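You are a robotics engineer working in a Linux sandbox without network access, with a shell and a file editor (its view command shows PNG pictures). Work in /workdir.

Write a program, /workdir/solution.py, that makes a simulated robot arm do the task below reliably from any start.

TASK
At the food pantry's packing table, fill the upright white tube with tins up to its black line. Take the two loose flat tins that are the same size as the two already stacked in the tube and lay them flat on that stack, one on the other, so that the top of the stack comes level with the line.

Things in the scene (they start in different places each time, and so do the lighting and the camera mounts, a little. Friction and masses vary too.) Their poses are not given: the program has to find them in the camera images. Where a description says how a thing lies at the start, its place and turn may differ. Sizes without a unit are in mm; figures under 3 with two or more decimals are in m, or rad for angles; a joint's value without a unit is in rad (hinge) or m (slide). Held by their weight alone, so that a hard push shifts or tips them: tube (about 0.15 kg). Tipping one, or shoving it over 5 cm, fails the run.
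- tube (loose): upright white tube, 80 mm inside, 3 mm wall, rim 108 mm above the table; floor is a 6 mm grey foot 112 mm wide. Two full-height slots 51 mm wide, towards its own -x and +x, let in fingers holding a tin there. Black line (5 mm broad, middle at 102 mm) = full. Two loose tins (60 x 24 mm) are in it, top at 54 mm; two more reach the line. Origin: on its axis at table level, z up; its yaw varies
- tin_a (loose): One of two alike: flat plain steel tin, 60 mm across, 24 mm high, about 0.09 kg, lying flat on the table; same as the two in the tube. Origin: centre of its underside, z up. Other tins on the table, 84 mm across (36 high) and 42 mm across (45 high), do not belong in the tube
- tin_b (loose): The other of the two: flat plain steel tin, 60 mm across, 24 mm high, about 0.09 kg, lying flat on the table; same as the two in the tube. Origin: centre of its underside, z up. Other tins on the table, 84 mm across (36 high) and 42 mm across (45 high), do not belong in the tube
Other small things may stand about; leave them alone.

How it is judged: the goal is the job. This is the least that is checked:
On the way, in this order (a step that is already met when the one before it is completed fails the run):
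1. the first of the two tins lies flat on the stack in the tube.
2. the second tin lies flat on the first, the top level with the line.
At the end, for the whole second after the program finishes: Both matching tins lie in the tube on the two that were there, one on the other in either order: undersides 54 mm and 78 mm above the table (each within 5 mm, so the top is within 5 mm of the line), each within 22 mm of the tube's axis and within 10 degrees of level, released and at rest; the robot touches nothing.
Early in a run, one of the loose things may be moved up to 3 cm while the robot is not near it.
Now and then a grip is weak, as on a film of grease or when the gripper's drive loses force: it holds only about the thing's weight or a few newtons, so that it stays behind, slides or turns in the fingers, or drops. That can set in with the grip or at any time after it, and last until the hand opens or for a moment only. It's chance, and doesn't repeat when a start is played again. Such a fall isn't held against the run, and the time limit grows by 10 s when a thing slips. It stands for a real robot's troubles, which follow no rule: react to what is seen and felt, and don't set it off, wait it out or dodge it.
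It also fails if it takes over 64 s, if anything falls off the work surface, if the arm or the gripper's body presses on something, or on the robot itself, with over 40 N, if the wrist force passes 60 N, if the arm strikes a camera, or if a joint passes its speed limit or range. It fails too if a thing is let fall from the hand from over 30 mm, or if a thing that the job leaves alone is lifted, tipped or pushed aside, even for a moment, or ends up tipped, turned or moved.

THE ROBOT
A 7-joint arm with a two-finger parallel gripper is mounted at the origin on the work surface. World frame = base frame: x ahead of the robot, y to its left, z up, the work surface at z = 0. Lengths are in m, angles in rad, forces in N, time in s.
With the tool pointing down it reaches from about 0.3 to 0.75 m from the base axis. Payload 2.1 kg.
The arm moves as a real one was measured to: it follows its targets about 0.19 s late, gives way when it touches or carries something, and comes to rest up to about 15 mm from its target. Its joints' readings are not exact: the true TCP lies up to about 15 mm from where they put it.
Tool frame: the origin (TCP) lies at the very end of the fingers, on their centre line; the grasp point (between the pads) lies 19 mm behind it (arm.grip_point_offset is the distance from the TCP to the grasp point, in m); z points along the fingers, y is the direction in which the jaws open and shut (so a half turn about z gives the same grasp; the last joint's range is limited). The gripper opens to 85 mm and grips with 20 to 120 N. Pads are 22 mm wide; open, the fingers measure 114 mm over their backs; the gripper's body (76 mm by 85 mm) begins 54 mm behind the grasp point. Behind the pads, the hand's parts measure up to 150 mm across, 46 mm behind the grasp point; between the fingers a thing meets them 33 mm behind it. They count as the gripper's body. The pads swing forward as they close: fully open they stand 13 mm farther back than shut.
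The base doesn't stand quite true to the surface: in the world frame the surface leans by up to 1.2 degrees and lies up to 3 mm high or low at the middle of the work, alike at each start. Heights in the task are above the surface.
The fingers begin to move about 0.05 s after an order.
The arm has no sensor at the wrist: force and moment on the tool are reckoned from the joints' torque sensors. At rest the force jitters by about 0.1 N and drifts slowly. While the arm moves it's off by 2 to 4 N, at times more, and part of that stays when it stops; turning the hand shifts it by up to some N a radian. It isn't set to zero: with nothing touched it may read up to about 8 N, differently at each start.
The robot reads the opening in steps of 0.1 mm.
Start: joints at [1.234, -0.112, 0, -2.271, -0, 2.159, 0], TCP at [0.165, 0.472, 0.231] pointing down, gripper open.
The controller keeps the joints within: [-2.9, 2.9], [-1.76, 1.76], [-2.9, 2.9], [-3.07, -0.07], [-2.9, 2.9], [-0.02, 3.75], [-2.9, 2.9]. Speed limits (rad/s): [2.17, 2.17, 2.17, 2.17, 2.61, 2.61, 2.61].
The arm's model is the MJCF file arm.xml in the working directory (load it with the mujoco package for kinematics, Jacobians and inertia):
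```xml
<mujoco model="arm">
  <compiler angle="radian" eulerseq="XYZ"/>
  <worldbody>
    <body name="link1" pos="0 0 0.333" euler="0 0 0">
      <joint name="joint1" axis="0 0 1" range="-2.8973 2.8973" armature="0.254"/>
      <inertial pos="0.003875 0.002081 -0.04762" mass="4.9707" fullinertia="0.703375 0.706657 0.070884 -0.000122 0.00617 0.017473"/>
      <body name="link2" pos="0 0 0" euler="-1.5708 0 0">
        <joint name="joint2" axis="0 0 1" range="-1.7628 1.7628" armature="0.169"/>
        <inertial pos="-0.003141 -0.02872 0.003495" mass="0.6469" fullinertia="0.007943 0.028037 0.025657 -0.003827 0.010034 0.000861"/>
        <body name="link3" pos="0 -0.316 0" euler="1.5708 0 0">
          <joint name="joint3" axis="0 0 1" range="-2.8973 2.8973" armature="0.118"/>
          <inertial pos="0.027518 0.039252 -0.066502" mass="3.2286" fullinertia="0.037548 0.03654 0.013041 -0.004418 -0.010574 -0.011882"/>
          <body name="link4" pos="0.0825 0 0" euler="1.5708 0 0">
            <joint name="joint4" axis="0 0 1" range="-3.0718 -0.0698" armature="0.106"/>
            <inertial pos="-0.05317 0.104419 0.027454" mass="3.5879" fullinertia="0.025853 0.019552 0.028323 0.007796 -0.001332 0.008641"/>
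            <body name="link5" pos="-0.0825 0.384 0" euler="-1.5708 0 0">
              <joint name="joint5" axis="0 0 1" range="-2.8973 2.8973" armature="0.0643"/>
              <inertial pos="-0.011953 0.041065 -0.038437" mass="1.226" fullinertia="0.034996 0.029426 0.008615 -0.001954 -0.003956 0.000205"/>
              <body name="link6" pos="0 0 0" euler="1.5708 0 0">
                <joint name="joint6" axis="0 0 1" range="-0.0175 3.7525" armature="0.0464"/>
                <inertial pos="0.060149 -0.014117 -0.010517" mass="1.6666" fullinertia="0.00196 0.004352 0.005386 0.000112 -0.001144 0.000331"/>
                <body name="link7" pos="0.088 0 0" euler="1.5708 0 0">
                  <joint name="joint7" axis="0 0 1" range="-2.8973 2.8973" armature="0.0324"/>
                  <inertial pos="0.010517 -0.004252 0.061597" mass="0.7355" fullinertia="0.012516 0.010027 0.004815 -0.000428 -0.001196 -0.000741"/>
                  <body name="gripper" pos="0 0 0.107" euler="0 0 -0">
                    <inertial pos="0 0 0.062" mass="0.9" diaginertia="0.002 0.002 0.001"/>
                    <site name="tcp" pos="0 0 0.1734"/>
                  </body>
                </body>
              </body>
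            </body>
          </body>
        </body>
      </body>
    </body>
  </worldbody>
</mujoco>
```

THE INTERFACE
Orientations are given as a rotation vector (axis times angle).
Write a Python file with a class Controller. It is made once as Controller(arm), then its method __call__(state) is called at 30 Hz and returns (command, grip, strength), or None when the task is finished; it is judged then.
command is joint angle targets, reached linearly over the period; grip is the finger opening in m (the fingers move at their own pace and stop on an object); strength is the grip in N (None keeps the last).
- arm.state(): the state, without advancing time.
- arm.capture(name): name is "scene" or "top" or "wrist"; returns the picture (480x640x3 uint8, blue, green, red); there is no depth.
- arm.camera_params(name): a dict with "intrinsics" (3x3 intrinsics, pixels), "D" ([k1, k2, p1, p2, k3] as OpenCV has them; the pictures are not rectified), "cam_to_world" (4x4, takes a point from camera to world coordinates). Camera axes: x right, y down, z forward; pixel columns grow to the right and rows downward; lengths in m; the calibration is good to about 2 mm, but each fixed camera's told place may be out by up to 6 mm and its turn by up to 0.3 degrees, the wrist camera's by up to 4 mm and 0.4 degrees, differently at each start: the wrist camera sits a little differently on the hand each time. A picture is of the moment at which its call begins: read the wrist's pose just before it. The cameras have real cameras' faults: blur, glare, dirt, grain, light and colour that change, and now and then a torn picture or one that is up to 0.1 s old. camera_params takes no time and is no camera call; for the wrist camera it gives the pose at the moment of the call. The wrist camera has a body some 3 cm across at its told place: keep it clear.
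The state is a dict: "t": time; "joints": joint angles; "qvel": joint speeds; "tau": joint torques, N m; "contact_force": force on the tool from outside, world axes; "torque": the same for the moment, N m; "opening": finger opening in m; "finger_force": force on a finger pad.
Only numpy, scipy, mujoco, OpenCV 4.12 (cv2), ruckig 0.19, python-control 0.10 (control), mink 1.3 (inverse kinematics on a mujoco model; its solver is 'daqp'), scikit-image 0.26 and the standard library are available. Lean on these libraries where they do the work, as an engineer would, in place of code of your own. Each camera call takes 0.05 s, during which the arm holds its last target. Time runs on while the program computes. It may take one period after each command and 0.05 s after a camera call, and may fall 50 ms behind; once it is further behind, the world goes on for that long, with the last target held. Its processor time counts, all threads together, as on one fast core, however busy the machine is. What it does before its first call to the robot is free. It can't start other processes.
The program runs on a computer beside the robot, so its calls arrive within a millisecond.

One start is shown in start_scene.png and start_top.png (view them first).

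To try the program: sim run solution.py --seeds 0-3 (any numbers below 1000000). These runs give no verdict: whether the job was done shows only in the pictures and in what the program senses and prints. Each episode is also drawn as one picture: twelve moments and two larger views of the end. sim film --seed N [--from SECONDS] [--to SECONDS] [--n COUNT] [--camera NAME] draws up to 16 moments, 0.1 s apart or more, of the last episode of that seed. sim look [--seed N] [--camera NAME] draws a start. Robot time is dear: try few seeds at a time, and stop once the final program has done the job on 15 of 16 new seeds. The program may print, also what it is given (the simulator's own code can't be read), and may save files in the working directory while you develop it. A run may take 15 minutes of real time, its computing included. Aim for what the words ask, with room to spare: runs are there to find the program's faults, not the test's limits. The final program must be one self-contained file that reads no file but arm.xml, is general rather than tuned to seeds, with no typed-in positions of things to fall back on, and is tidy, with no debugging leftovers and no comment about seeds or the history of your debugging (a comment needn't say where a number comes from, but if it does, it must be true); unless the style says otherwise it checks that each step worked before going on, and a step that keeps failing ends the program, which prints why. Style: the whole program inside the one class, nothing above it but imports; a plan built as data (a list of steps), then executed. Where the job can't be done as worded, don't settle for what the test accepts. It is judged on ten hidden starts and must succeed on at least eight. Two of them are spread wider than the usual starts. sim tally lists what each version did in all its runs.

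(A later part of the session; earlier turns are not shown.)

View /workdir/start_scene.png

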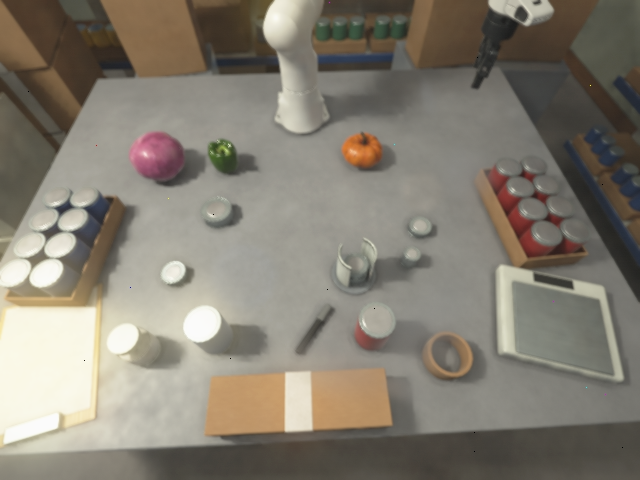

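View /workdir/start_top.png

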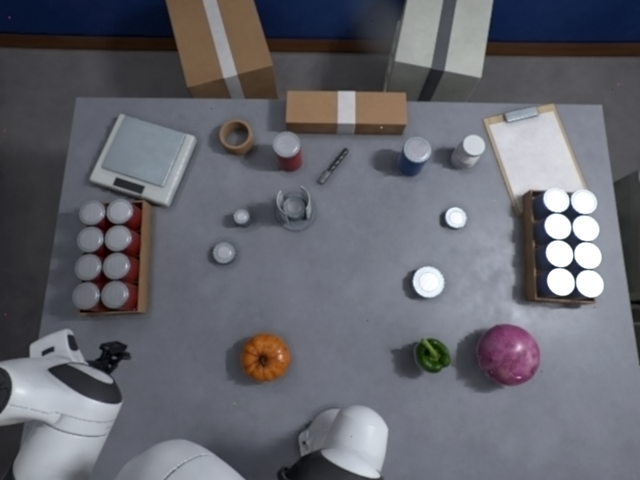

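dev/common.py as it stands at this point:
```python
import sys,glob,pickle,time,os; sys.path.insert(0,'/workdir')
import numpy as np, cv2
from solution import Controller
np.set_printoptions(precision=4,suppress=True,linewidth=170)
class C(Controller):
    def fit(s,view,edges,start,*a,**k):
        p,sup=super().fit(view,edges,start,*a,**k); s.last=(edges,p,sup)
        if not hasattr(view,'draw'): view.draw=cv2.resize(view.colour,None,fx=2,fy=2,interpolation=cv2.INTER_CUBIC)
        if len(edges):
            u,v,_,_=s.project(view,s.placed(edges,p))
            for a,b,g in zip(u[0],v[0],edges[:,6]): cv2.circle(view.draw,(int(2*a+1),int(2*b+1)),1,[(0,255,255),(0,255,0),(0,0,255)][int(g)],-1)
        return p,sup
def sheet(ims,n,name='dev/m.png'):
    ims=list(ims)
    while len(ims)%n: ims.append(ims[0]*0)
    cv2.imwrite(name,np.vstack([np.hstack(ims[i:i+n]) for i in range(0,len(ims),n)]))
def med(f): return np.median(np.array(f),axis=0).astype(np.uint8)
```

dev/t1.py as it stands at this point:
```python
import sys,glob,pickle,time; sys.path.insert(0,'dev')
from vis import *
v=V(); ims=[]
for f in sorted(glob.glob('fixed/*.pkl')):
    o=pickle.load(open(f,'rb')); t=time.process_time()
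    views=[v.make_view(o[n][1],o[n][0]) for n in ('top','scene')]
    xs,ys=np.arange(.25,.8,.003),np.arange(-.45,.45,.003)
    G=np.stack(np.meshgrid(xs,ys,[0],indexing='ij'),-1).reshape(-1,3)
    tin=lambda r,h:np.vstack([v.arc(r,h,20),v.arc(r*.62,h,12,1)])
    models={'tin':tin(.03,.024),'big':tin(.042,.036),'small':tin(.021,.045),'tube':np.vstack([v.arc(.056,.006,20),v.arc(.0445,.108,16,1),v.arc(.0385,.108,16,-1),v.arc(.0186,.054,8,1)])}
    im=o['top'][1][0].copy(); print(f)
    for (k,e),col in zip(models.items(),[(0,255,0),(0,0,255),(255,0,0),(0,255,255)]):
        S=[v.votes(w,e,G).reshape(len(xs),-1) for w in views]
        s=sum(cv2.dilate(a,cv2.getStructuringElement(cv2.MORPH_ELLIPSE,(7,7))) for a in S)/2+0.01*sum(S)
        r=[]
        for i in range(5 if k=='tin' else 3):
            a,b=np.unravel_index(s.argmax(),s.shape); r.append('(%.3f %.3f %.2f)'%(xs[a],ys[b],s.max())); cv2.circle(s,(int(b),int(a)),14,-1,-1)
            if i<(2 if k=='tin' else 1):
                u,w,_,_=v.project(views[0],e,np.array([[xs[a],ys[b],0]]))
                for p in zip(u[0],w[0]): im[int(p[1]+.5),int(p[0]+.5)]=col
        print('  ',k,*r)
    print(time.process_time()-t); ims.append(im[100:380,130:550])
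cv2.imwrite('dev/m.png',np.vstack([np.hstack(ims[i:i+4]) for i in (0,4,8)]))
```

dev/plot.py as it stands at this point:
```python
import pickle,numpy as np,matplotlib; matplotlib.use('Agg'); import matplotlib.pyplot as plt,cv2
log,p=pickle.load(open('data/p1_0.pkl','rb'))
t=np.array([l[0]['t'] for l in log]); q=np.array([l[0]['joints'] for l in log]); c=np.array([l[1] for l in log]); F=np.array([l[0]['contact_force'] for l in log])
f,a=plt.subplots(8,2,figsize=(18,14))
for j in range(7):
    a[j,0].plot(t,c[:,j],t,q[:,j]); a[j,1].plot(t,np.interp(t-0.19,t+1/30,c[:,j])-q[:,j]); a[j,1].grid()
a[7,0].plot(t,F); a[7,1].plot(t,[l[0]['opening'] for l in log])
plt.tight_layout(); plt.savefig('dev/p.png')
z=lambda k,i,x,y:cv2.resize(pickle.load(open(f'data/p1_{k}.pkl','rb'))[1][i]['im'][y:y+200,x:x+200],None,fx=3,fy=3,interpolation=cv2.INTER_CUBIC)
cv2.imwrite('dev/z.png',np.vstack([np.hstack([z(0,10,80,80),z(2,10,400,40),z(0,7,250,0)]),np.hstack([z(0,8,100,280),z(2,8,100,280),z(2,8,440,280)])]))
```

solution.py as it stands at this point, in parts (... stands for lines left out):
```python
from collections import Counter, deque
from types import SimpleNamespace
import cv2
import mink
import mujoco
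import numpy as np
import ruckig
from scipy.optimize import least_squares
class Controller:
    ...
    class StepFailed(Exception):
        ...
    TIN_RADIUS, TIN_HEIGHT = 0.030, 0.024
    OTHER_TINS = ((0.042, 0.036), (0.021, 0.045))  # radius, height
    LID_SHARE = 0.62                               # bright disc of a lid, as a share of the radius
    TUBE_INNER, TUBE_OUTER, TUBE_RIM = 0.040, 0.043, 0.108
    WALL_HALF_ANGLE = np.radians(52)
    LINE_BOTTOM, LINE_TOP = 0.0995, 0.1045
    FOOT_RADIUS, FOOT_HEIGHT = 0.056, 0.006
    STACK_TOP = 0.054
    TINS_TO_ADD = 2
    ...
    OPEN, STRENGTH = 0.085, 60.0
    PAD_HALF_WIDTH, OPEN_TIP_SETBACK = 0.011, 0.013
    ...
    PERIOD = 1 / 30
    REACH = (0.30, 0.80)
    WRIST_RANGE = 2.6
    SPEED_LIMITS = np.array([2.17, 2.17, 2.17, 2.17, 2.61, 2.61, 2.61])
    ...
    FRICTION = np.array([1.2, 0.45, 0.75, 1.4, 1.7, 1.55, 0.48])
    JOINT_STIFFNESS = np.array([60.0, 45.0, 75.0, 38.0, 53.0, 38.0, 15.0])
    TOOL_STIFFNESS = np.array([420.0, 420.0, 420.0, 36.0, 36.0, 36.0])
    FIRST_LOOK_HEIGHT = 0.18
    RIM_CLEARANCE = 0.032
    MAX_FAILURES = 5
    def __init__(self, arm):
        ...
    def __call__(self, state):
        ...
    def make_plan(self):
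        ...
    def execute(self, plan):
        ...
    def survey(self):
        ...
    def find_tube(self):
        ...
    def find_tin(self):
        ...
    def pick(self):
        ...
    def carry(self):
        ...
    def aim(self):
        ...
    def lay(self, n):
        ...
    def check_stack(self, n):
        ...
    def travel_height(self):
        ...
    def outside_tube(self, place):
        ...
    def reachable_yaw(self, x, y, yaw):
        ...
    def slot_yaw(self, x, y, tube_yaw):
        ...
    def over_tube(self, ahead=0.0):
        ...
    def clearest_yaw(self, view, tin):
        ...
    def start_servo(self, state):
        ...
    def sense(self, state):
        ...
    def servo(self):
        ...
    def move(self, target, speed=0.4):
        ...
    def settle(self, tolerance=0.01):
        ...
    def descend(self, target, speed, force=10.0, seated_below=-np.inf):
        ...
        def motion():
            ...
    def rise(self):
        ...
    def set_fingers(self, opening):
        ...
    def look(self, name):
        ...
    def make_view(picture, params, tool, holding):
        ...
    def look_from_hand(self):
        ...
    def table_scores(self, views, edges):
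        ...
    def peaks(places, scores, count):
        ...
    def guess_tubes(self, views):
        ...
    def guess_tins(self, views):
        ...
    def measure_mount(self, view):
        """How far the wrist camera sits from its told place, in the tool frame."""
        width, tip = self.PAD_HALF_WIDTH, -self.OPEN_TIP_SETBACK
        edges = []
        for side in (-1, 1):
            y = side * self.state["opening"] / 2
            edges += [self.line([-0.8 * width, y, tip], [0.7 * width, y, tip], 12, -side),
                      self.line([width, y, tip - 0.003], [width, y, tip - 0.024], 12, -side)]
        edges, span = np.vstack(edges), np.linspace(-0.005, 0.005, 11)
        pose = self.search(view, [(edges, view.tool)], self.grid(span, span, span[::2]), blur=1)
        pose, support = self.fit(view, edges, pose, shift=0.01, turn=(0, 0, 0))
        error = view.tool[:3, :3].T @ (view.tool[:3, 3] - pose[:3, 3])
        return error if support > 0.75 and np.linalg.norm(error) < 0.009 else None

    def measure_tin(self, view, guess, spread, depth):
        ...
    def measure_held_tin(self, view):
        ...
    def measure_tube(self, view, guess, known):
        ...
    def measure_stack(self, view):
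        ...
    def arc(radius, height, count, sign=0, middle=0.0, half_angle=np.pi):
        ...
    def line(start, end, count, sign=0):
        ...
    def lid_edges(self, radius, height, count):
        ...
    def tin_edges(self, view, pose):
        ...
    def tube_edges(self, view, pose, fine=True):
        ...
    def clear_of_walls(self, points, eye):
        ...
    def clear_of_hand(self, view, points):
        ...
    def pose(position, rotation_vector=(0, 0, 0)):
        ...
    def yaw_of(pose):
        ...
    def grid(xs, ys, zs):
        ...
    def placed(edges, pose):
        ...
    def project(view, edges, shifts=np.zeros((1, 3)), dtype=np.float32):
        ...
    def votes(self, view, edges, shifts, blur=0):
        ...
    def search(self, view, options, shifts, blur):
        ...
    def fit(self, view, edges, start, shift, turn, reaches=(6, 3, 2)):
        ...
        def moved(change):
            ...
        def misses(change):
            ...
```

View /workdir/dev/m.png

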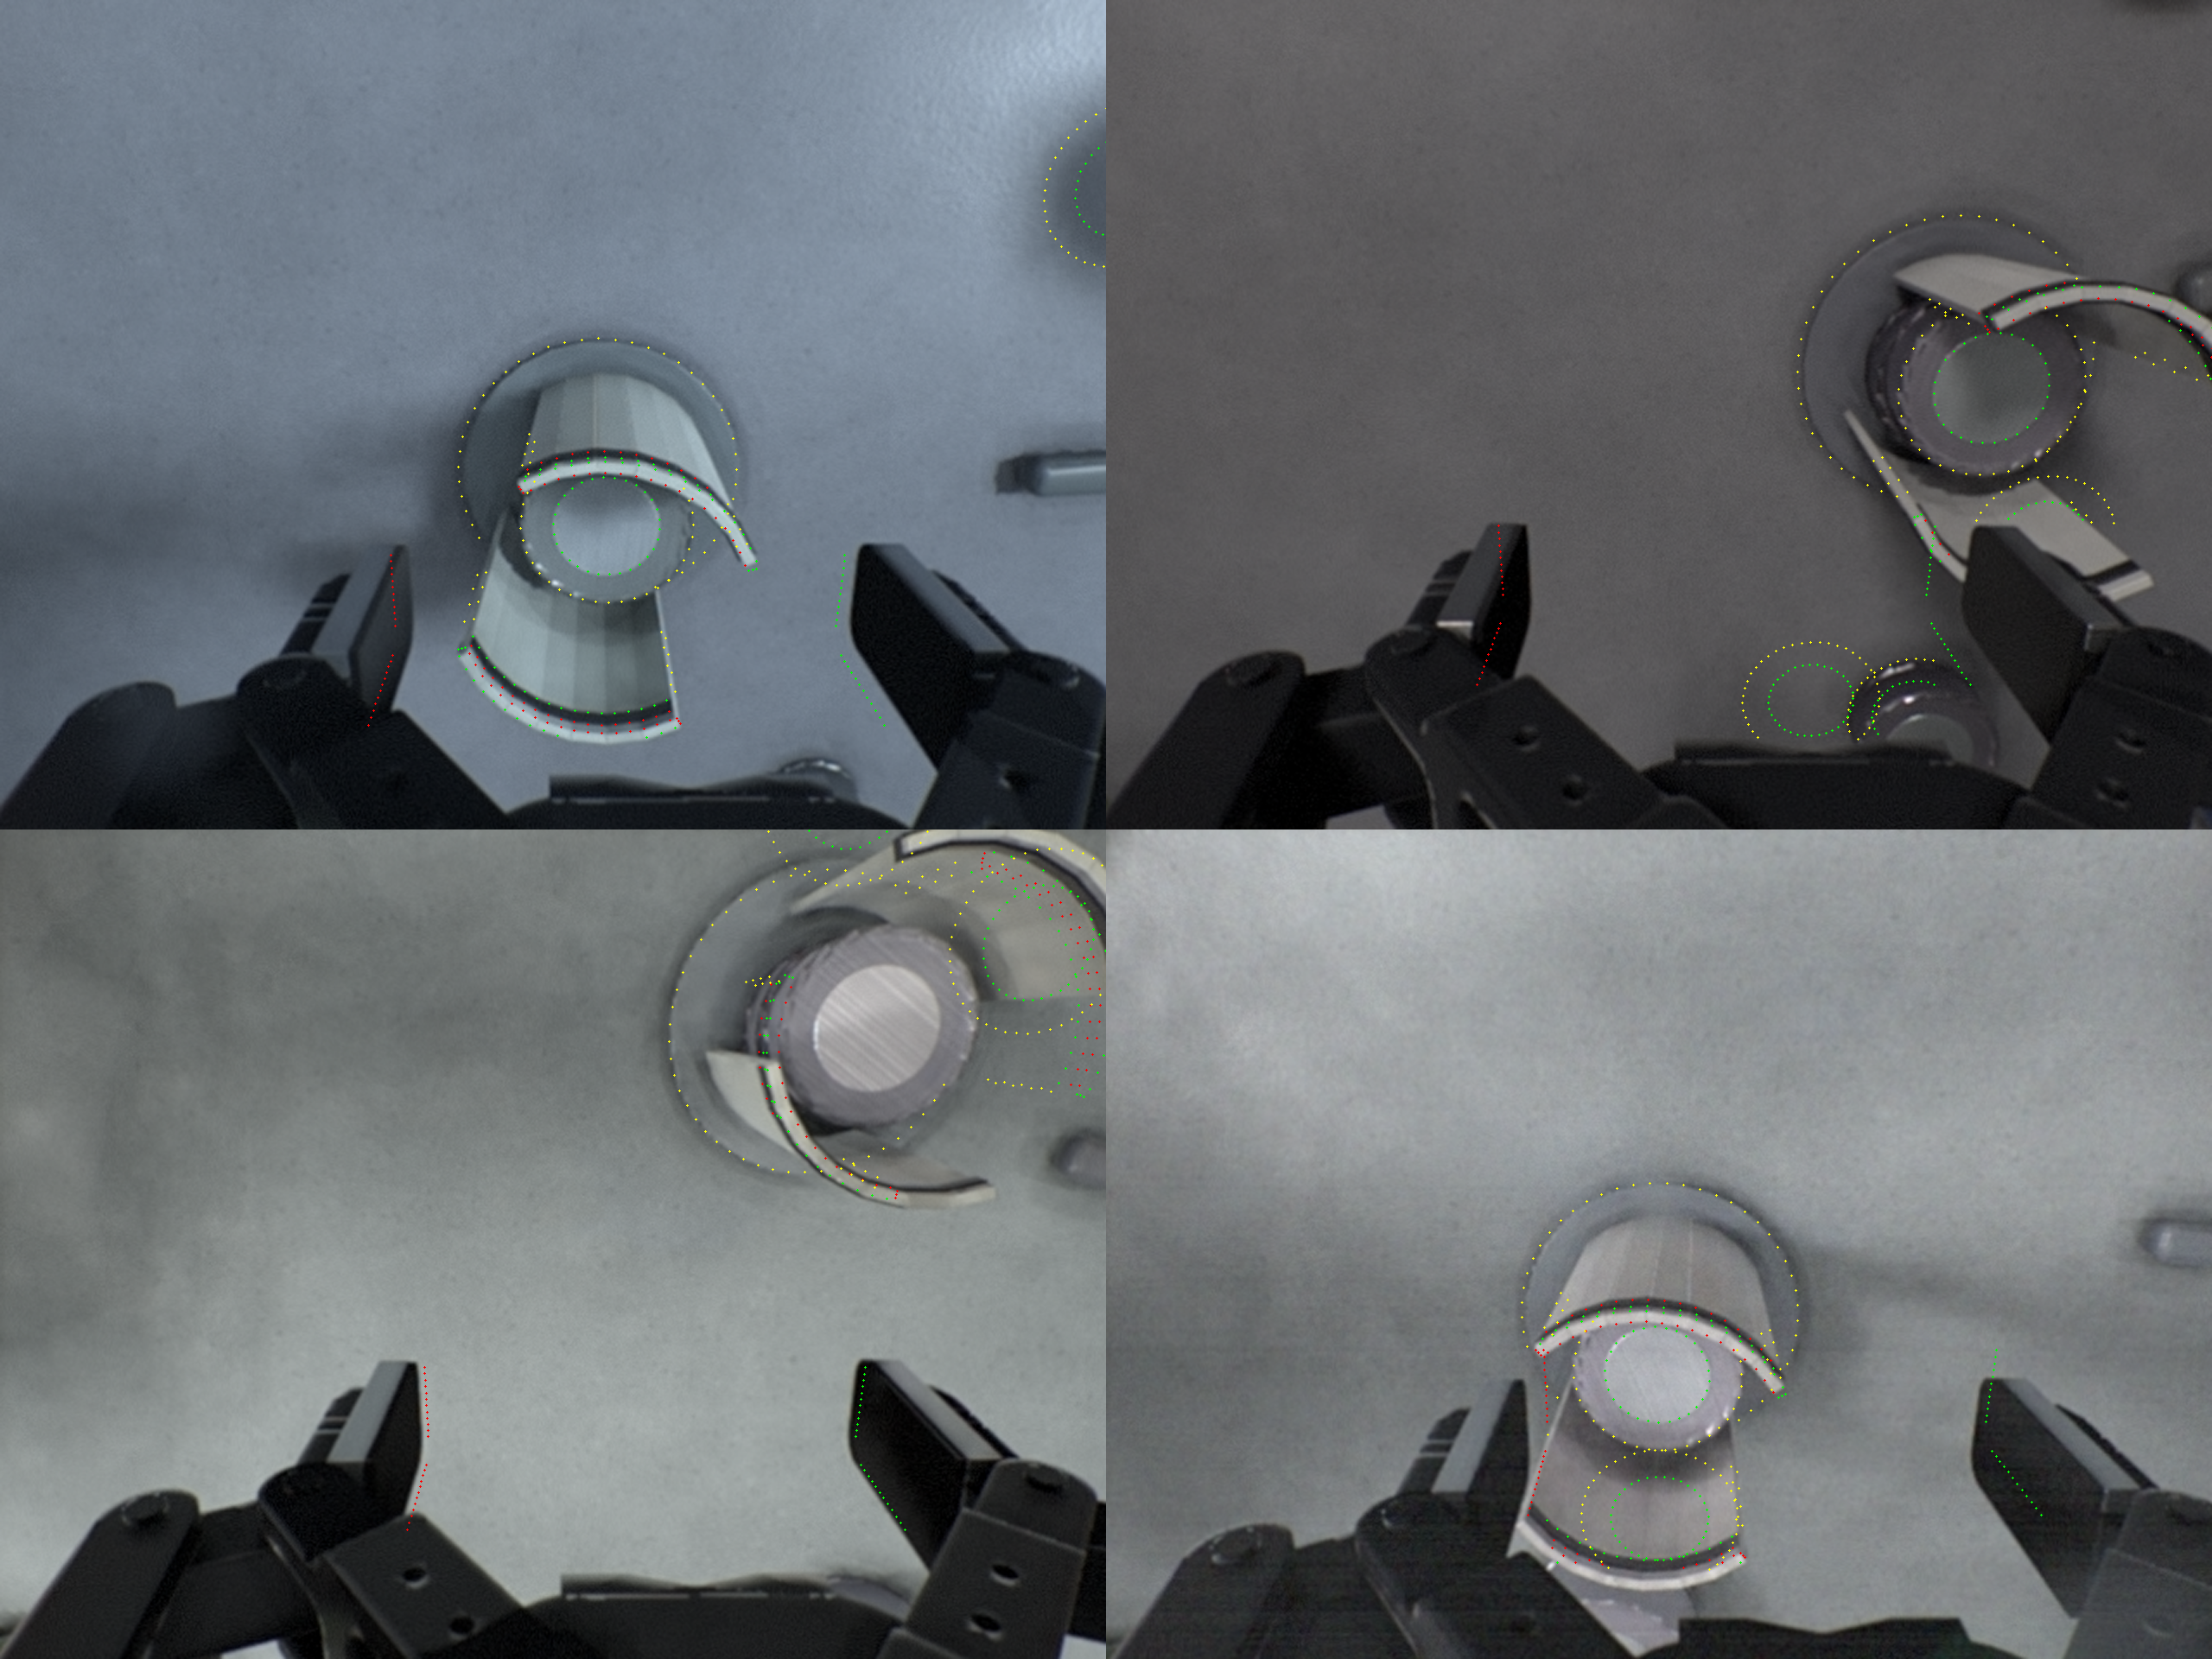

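```bash
cd /workdir; sed -i 's/y, tip\], 12, -side)/y, tip], 12, side)/; s/tip - 0.024\], 12, -side)/tip - 0.024], 12, side)/' solution.py
cat > dev/t3.py <<'E'
from common import *
c=C(None); ims=[]
for f in sorted(glob.glob('fixed/*.pkl')):
    o=pickle.load(open(f,'rb')); c.start_servo(o['st']); c.sense(o['st'])
    w=c.make_view(med(o['wrist'][1]),o['wrist'][0],c.tool,False); e=c.measure_mount(w)
    print(f,e,c.last[2])
for k in range(4):
    log,p=pickle.load(open(f'data/p1_{k}.pkl','rb')); c.tube=None
    V=[c.make_view(p[i]['im'],p[i]['par'],None,False) for i in (0,1)]
    tg=c.guess_tubes(V)[0]
    for i in (2,5,6,7,8,9):
        c.sense(p[i]['st']); w=c.make_view(p[i]['im'],p[i]['par'],c.tool,False); e=c.measure_mount(w); print('  ',i,e,round(c.last[2],2))
        if e is not None: w.camera[:3,3]+=c.tool[:3,:3]@e
        T=c.measure_tube(w,c.pose([*tg[:2],0],[0,0,tg[2]]),False)
        if T is not None:
            P=c.last[1]; print('        tube',P[:3,3],np.degrees(P[:2,2]))
            for name,ed in [('foot',c.arc(.056,.006,60)),('rimo',np.vstack([c.arc(.043,.108,20,1,m,.85) for m in (-1.57,1.57)])),('rimi',np.vstack([c.arc(.040,.108,20,-1,m,.85) for m in (-1.57,1.57)]))]:
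                ed=ed[c.clear_of_walls(ed[:,:3],(np.linalg.inv(P)@w.camera)[:3,3])]; ed=ed[c.clear_of_hand(w,c.placed(ed,P)[:,:3])]
                Q,s=Controller.fit(c,w,ed,P,.05,(0,0,0),(3,2)); print('            ',name,Q[2,3].round(4),round(s,2),end='')
            c.tube=T; h=c.measure_stack(w); P=c.last[1]; E=c.last[0]
            for sg in (0,1):
                Q,s=Controller.fit(c,w,E[E[:,6]==sg],P,.05,(0,0,0),(3,2)); print('   lid',sg,(Q[2,3]-.054).round(4),round(s,2),end='')
            print()
        if i==8 and k in(0,3): ims.append(w.draw[350:950,400:1100])
sheet([cv2.resize(i,None,fx=1.4,fy=1.4) for i in ims],2)
E
python dev/t3.py
```

View /workdir/dev/m.png

```text
fixed/f00.pkl [ 0.001  -0.0003  0.0014] 1.0
fixed/f01.pkl [0.0004 0.0008 0.0025] 1.0
fixed/f02.pkl [0.0005 0.0011 0.0009] 1.0
fixed/f03.pkl [-0.0016 -0.003  -0.0019] 0.9791666666666666
fixed/f04.pkl [-0.0027  0.0007 -0.0011] 0.9791666666666666
fixed/f05.pkl [0.0004 0.0014 0.0019] 1.0
fixed/f06.pkl [-0.0013  0.0005  0.0004] 1.0
fixed/f07.pkl [ 0.0012 -0.0041  0.0024] 0.9791666666666666
fixed/f08.pkl [-0.0017 -0.0012  0.0021] 1.0
fixed/f09.pkl [ 0.0027 -0.0012  0.0026] 0.9583333333333334
fixed/f10.pkl [-0.0021  0.0001  0.0026] 1.0
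fixed/f11.pkl [-0.0008 -0.0026 -0.    ] 0.9791666666666666
   2 [ 0.0007 -0.0015  0.0008] 0.98
   5 [ 0.0007 -0.0016  0.0008] 0.96
        tube [ 0.5209 -0.0233  0.019 ] [ 0.1863 -0.0966]
             foot 0.0155 0.88             rimo 0.019 1.0             rimi 0.0172 0.8   lid 0 0.0016 0.8   lid 1 0.0109 0.92
   6 [ 0.0007 -0.0016  0.0007] 0.98
        tube [ 0.5185 -0.0396  0.0039] [-1.0404 -0.0549]
             foot 0.0037 0.8             rimo 0.0062 1.0             rimi 0.0079 0.5   lid 0 -0.0017 0.72   lid 1 -0.0063 0.95
   7 [ 0.0007 -0.0015  0.0008] 0.98
   8 [ 0.0007 -0.0015  0.0008] 0.96
        tube [ 0.5183 -0.0349  0.008 ] [-0.7923  0.1152]
             foot 0.0095 0.69             rimo 0.0088 0.94             rimi 0.0075 0.88   lid 0 0.0028 0.82   lid 1 0.0049 1.0
   9 [ 0.0008 -0.0016  0.0009] 0.98
   2 [ 0.0032  0.0005 -0.0018] 0.94
   5 [ 0.0033  0.0004 -0.0018] 0.96
   6 [ 0.0032  0.0004 -0.0018] 0.94
   7 [ 0.0032  0.0004 -0.0018] 0.96
   8 [ 0.0031  0.0004 -0.0018] 0.96
        tube [0.6069 0.0081 0.0101] [-0.1912  0.221 ]
             foot 0.0065 0.77             rimo 0.0099 0.8             rimi 0.0092 0.83   lid 0 0.0061 0.76   lid 1 0.0074 1.0
   9 [ 0.003   0.0004 -0.0018] 0.96
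   2 [ 0.0016 -0.0004 -0.0033] 0.92
   5 [ 0.0015 -0.0004 -0.0033] 0.96
   6 [ 0.0015 -0.0005 -0.0032] 0.96
   7 [ 0.0016 -0.0004 -0.0031] 0.96
   8 [ 0.0016 -0.0004 -0.0032] 0.96
        tube [0.5966 0.0738 0.0087] [-1.0537 -0.503 ]
             foot 0.0067 0.66             rimo 0.0093 0.57             rimi 0.0081 0.78   lid 0 0.0055 0.85   lid 1 0.0071 1.0
   9 [ 0.0015 -0.0004 -0.0031] 0.96
   2 [0.0005 0.0008 0.0025] 0.98
   5 [0.0006 0.0008 0.0026] 1.0
        tube [ 0.5038 -0.0346  0.0102] [ 0.0476 -0.2532]
             foot 0.0128 0.79             rimo 0.0156 0.89             rimi 0.0015 0.89   lid 0 -0.0033 0.82   lid 1 0.0048 0.76
   6 [0.0005 0.0008 0.0024] 1.0
        tube [ 0.4971 -0.0468  0.0053] [-0.9206  0.0433]
             foot 0.002 0.77             rimo 0.0063 1.0             rimi 0.0021 1.0   lid 0 -0.0066 0.96   lid 1 -0.005 0.95
   7 [0.0005 0.0008 0.0025] 1.0
   8 [0.0005 0.0008 0.0025] 1.0
        tube [ 0.4983 -0.0411  0.0074] [-0.7519  0.5735]
             foot 0.0029 0.8             rimo 0.0082 0.96             rimi 0.0069 1.0   lid 0 -0.0032 0.89   lid 1 0.0027 1.0
   9 [0.0006 0.0007 0.0026] 1.0
```

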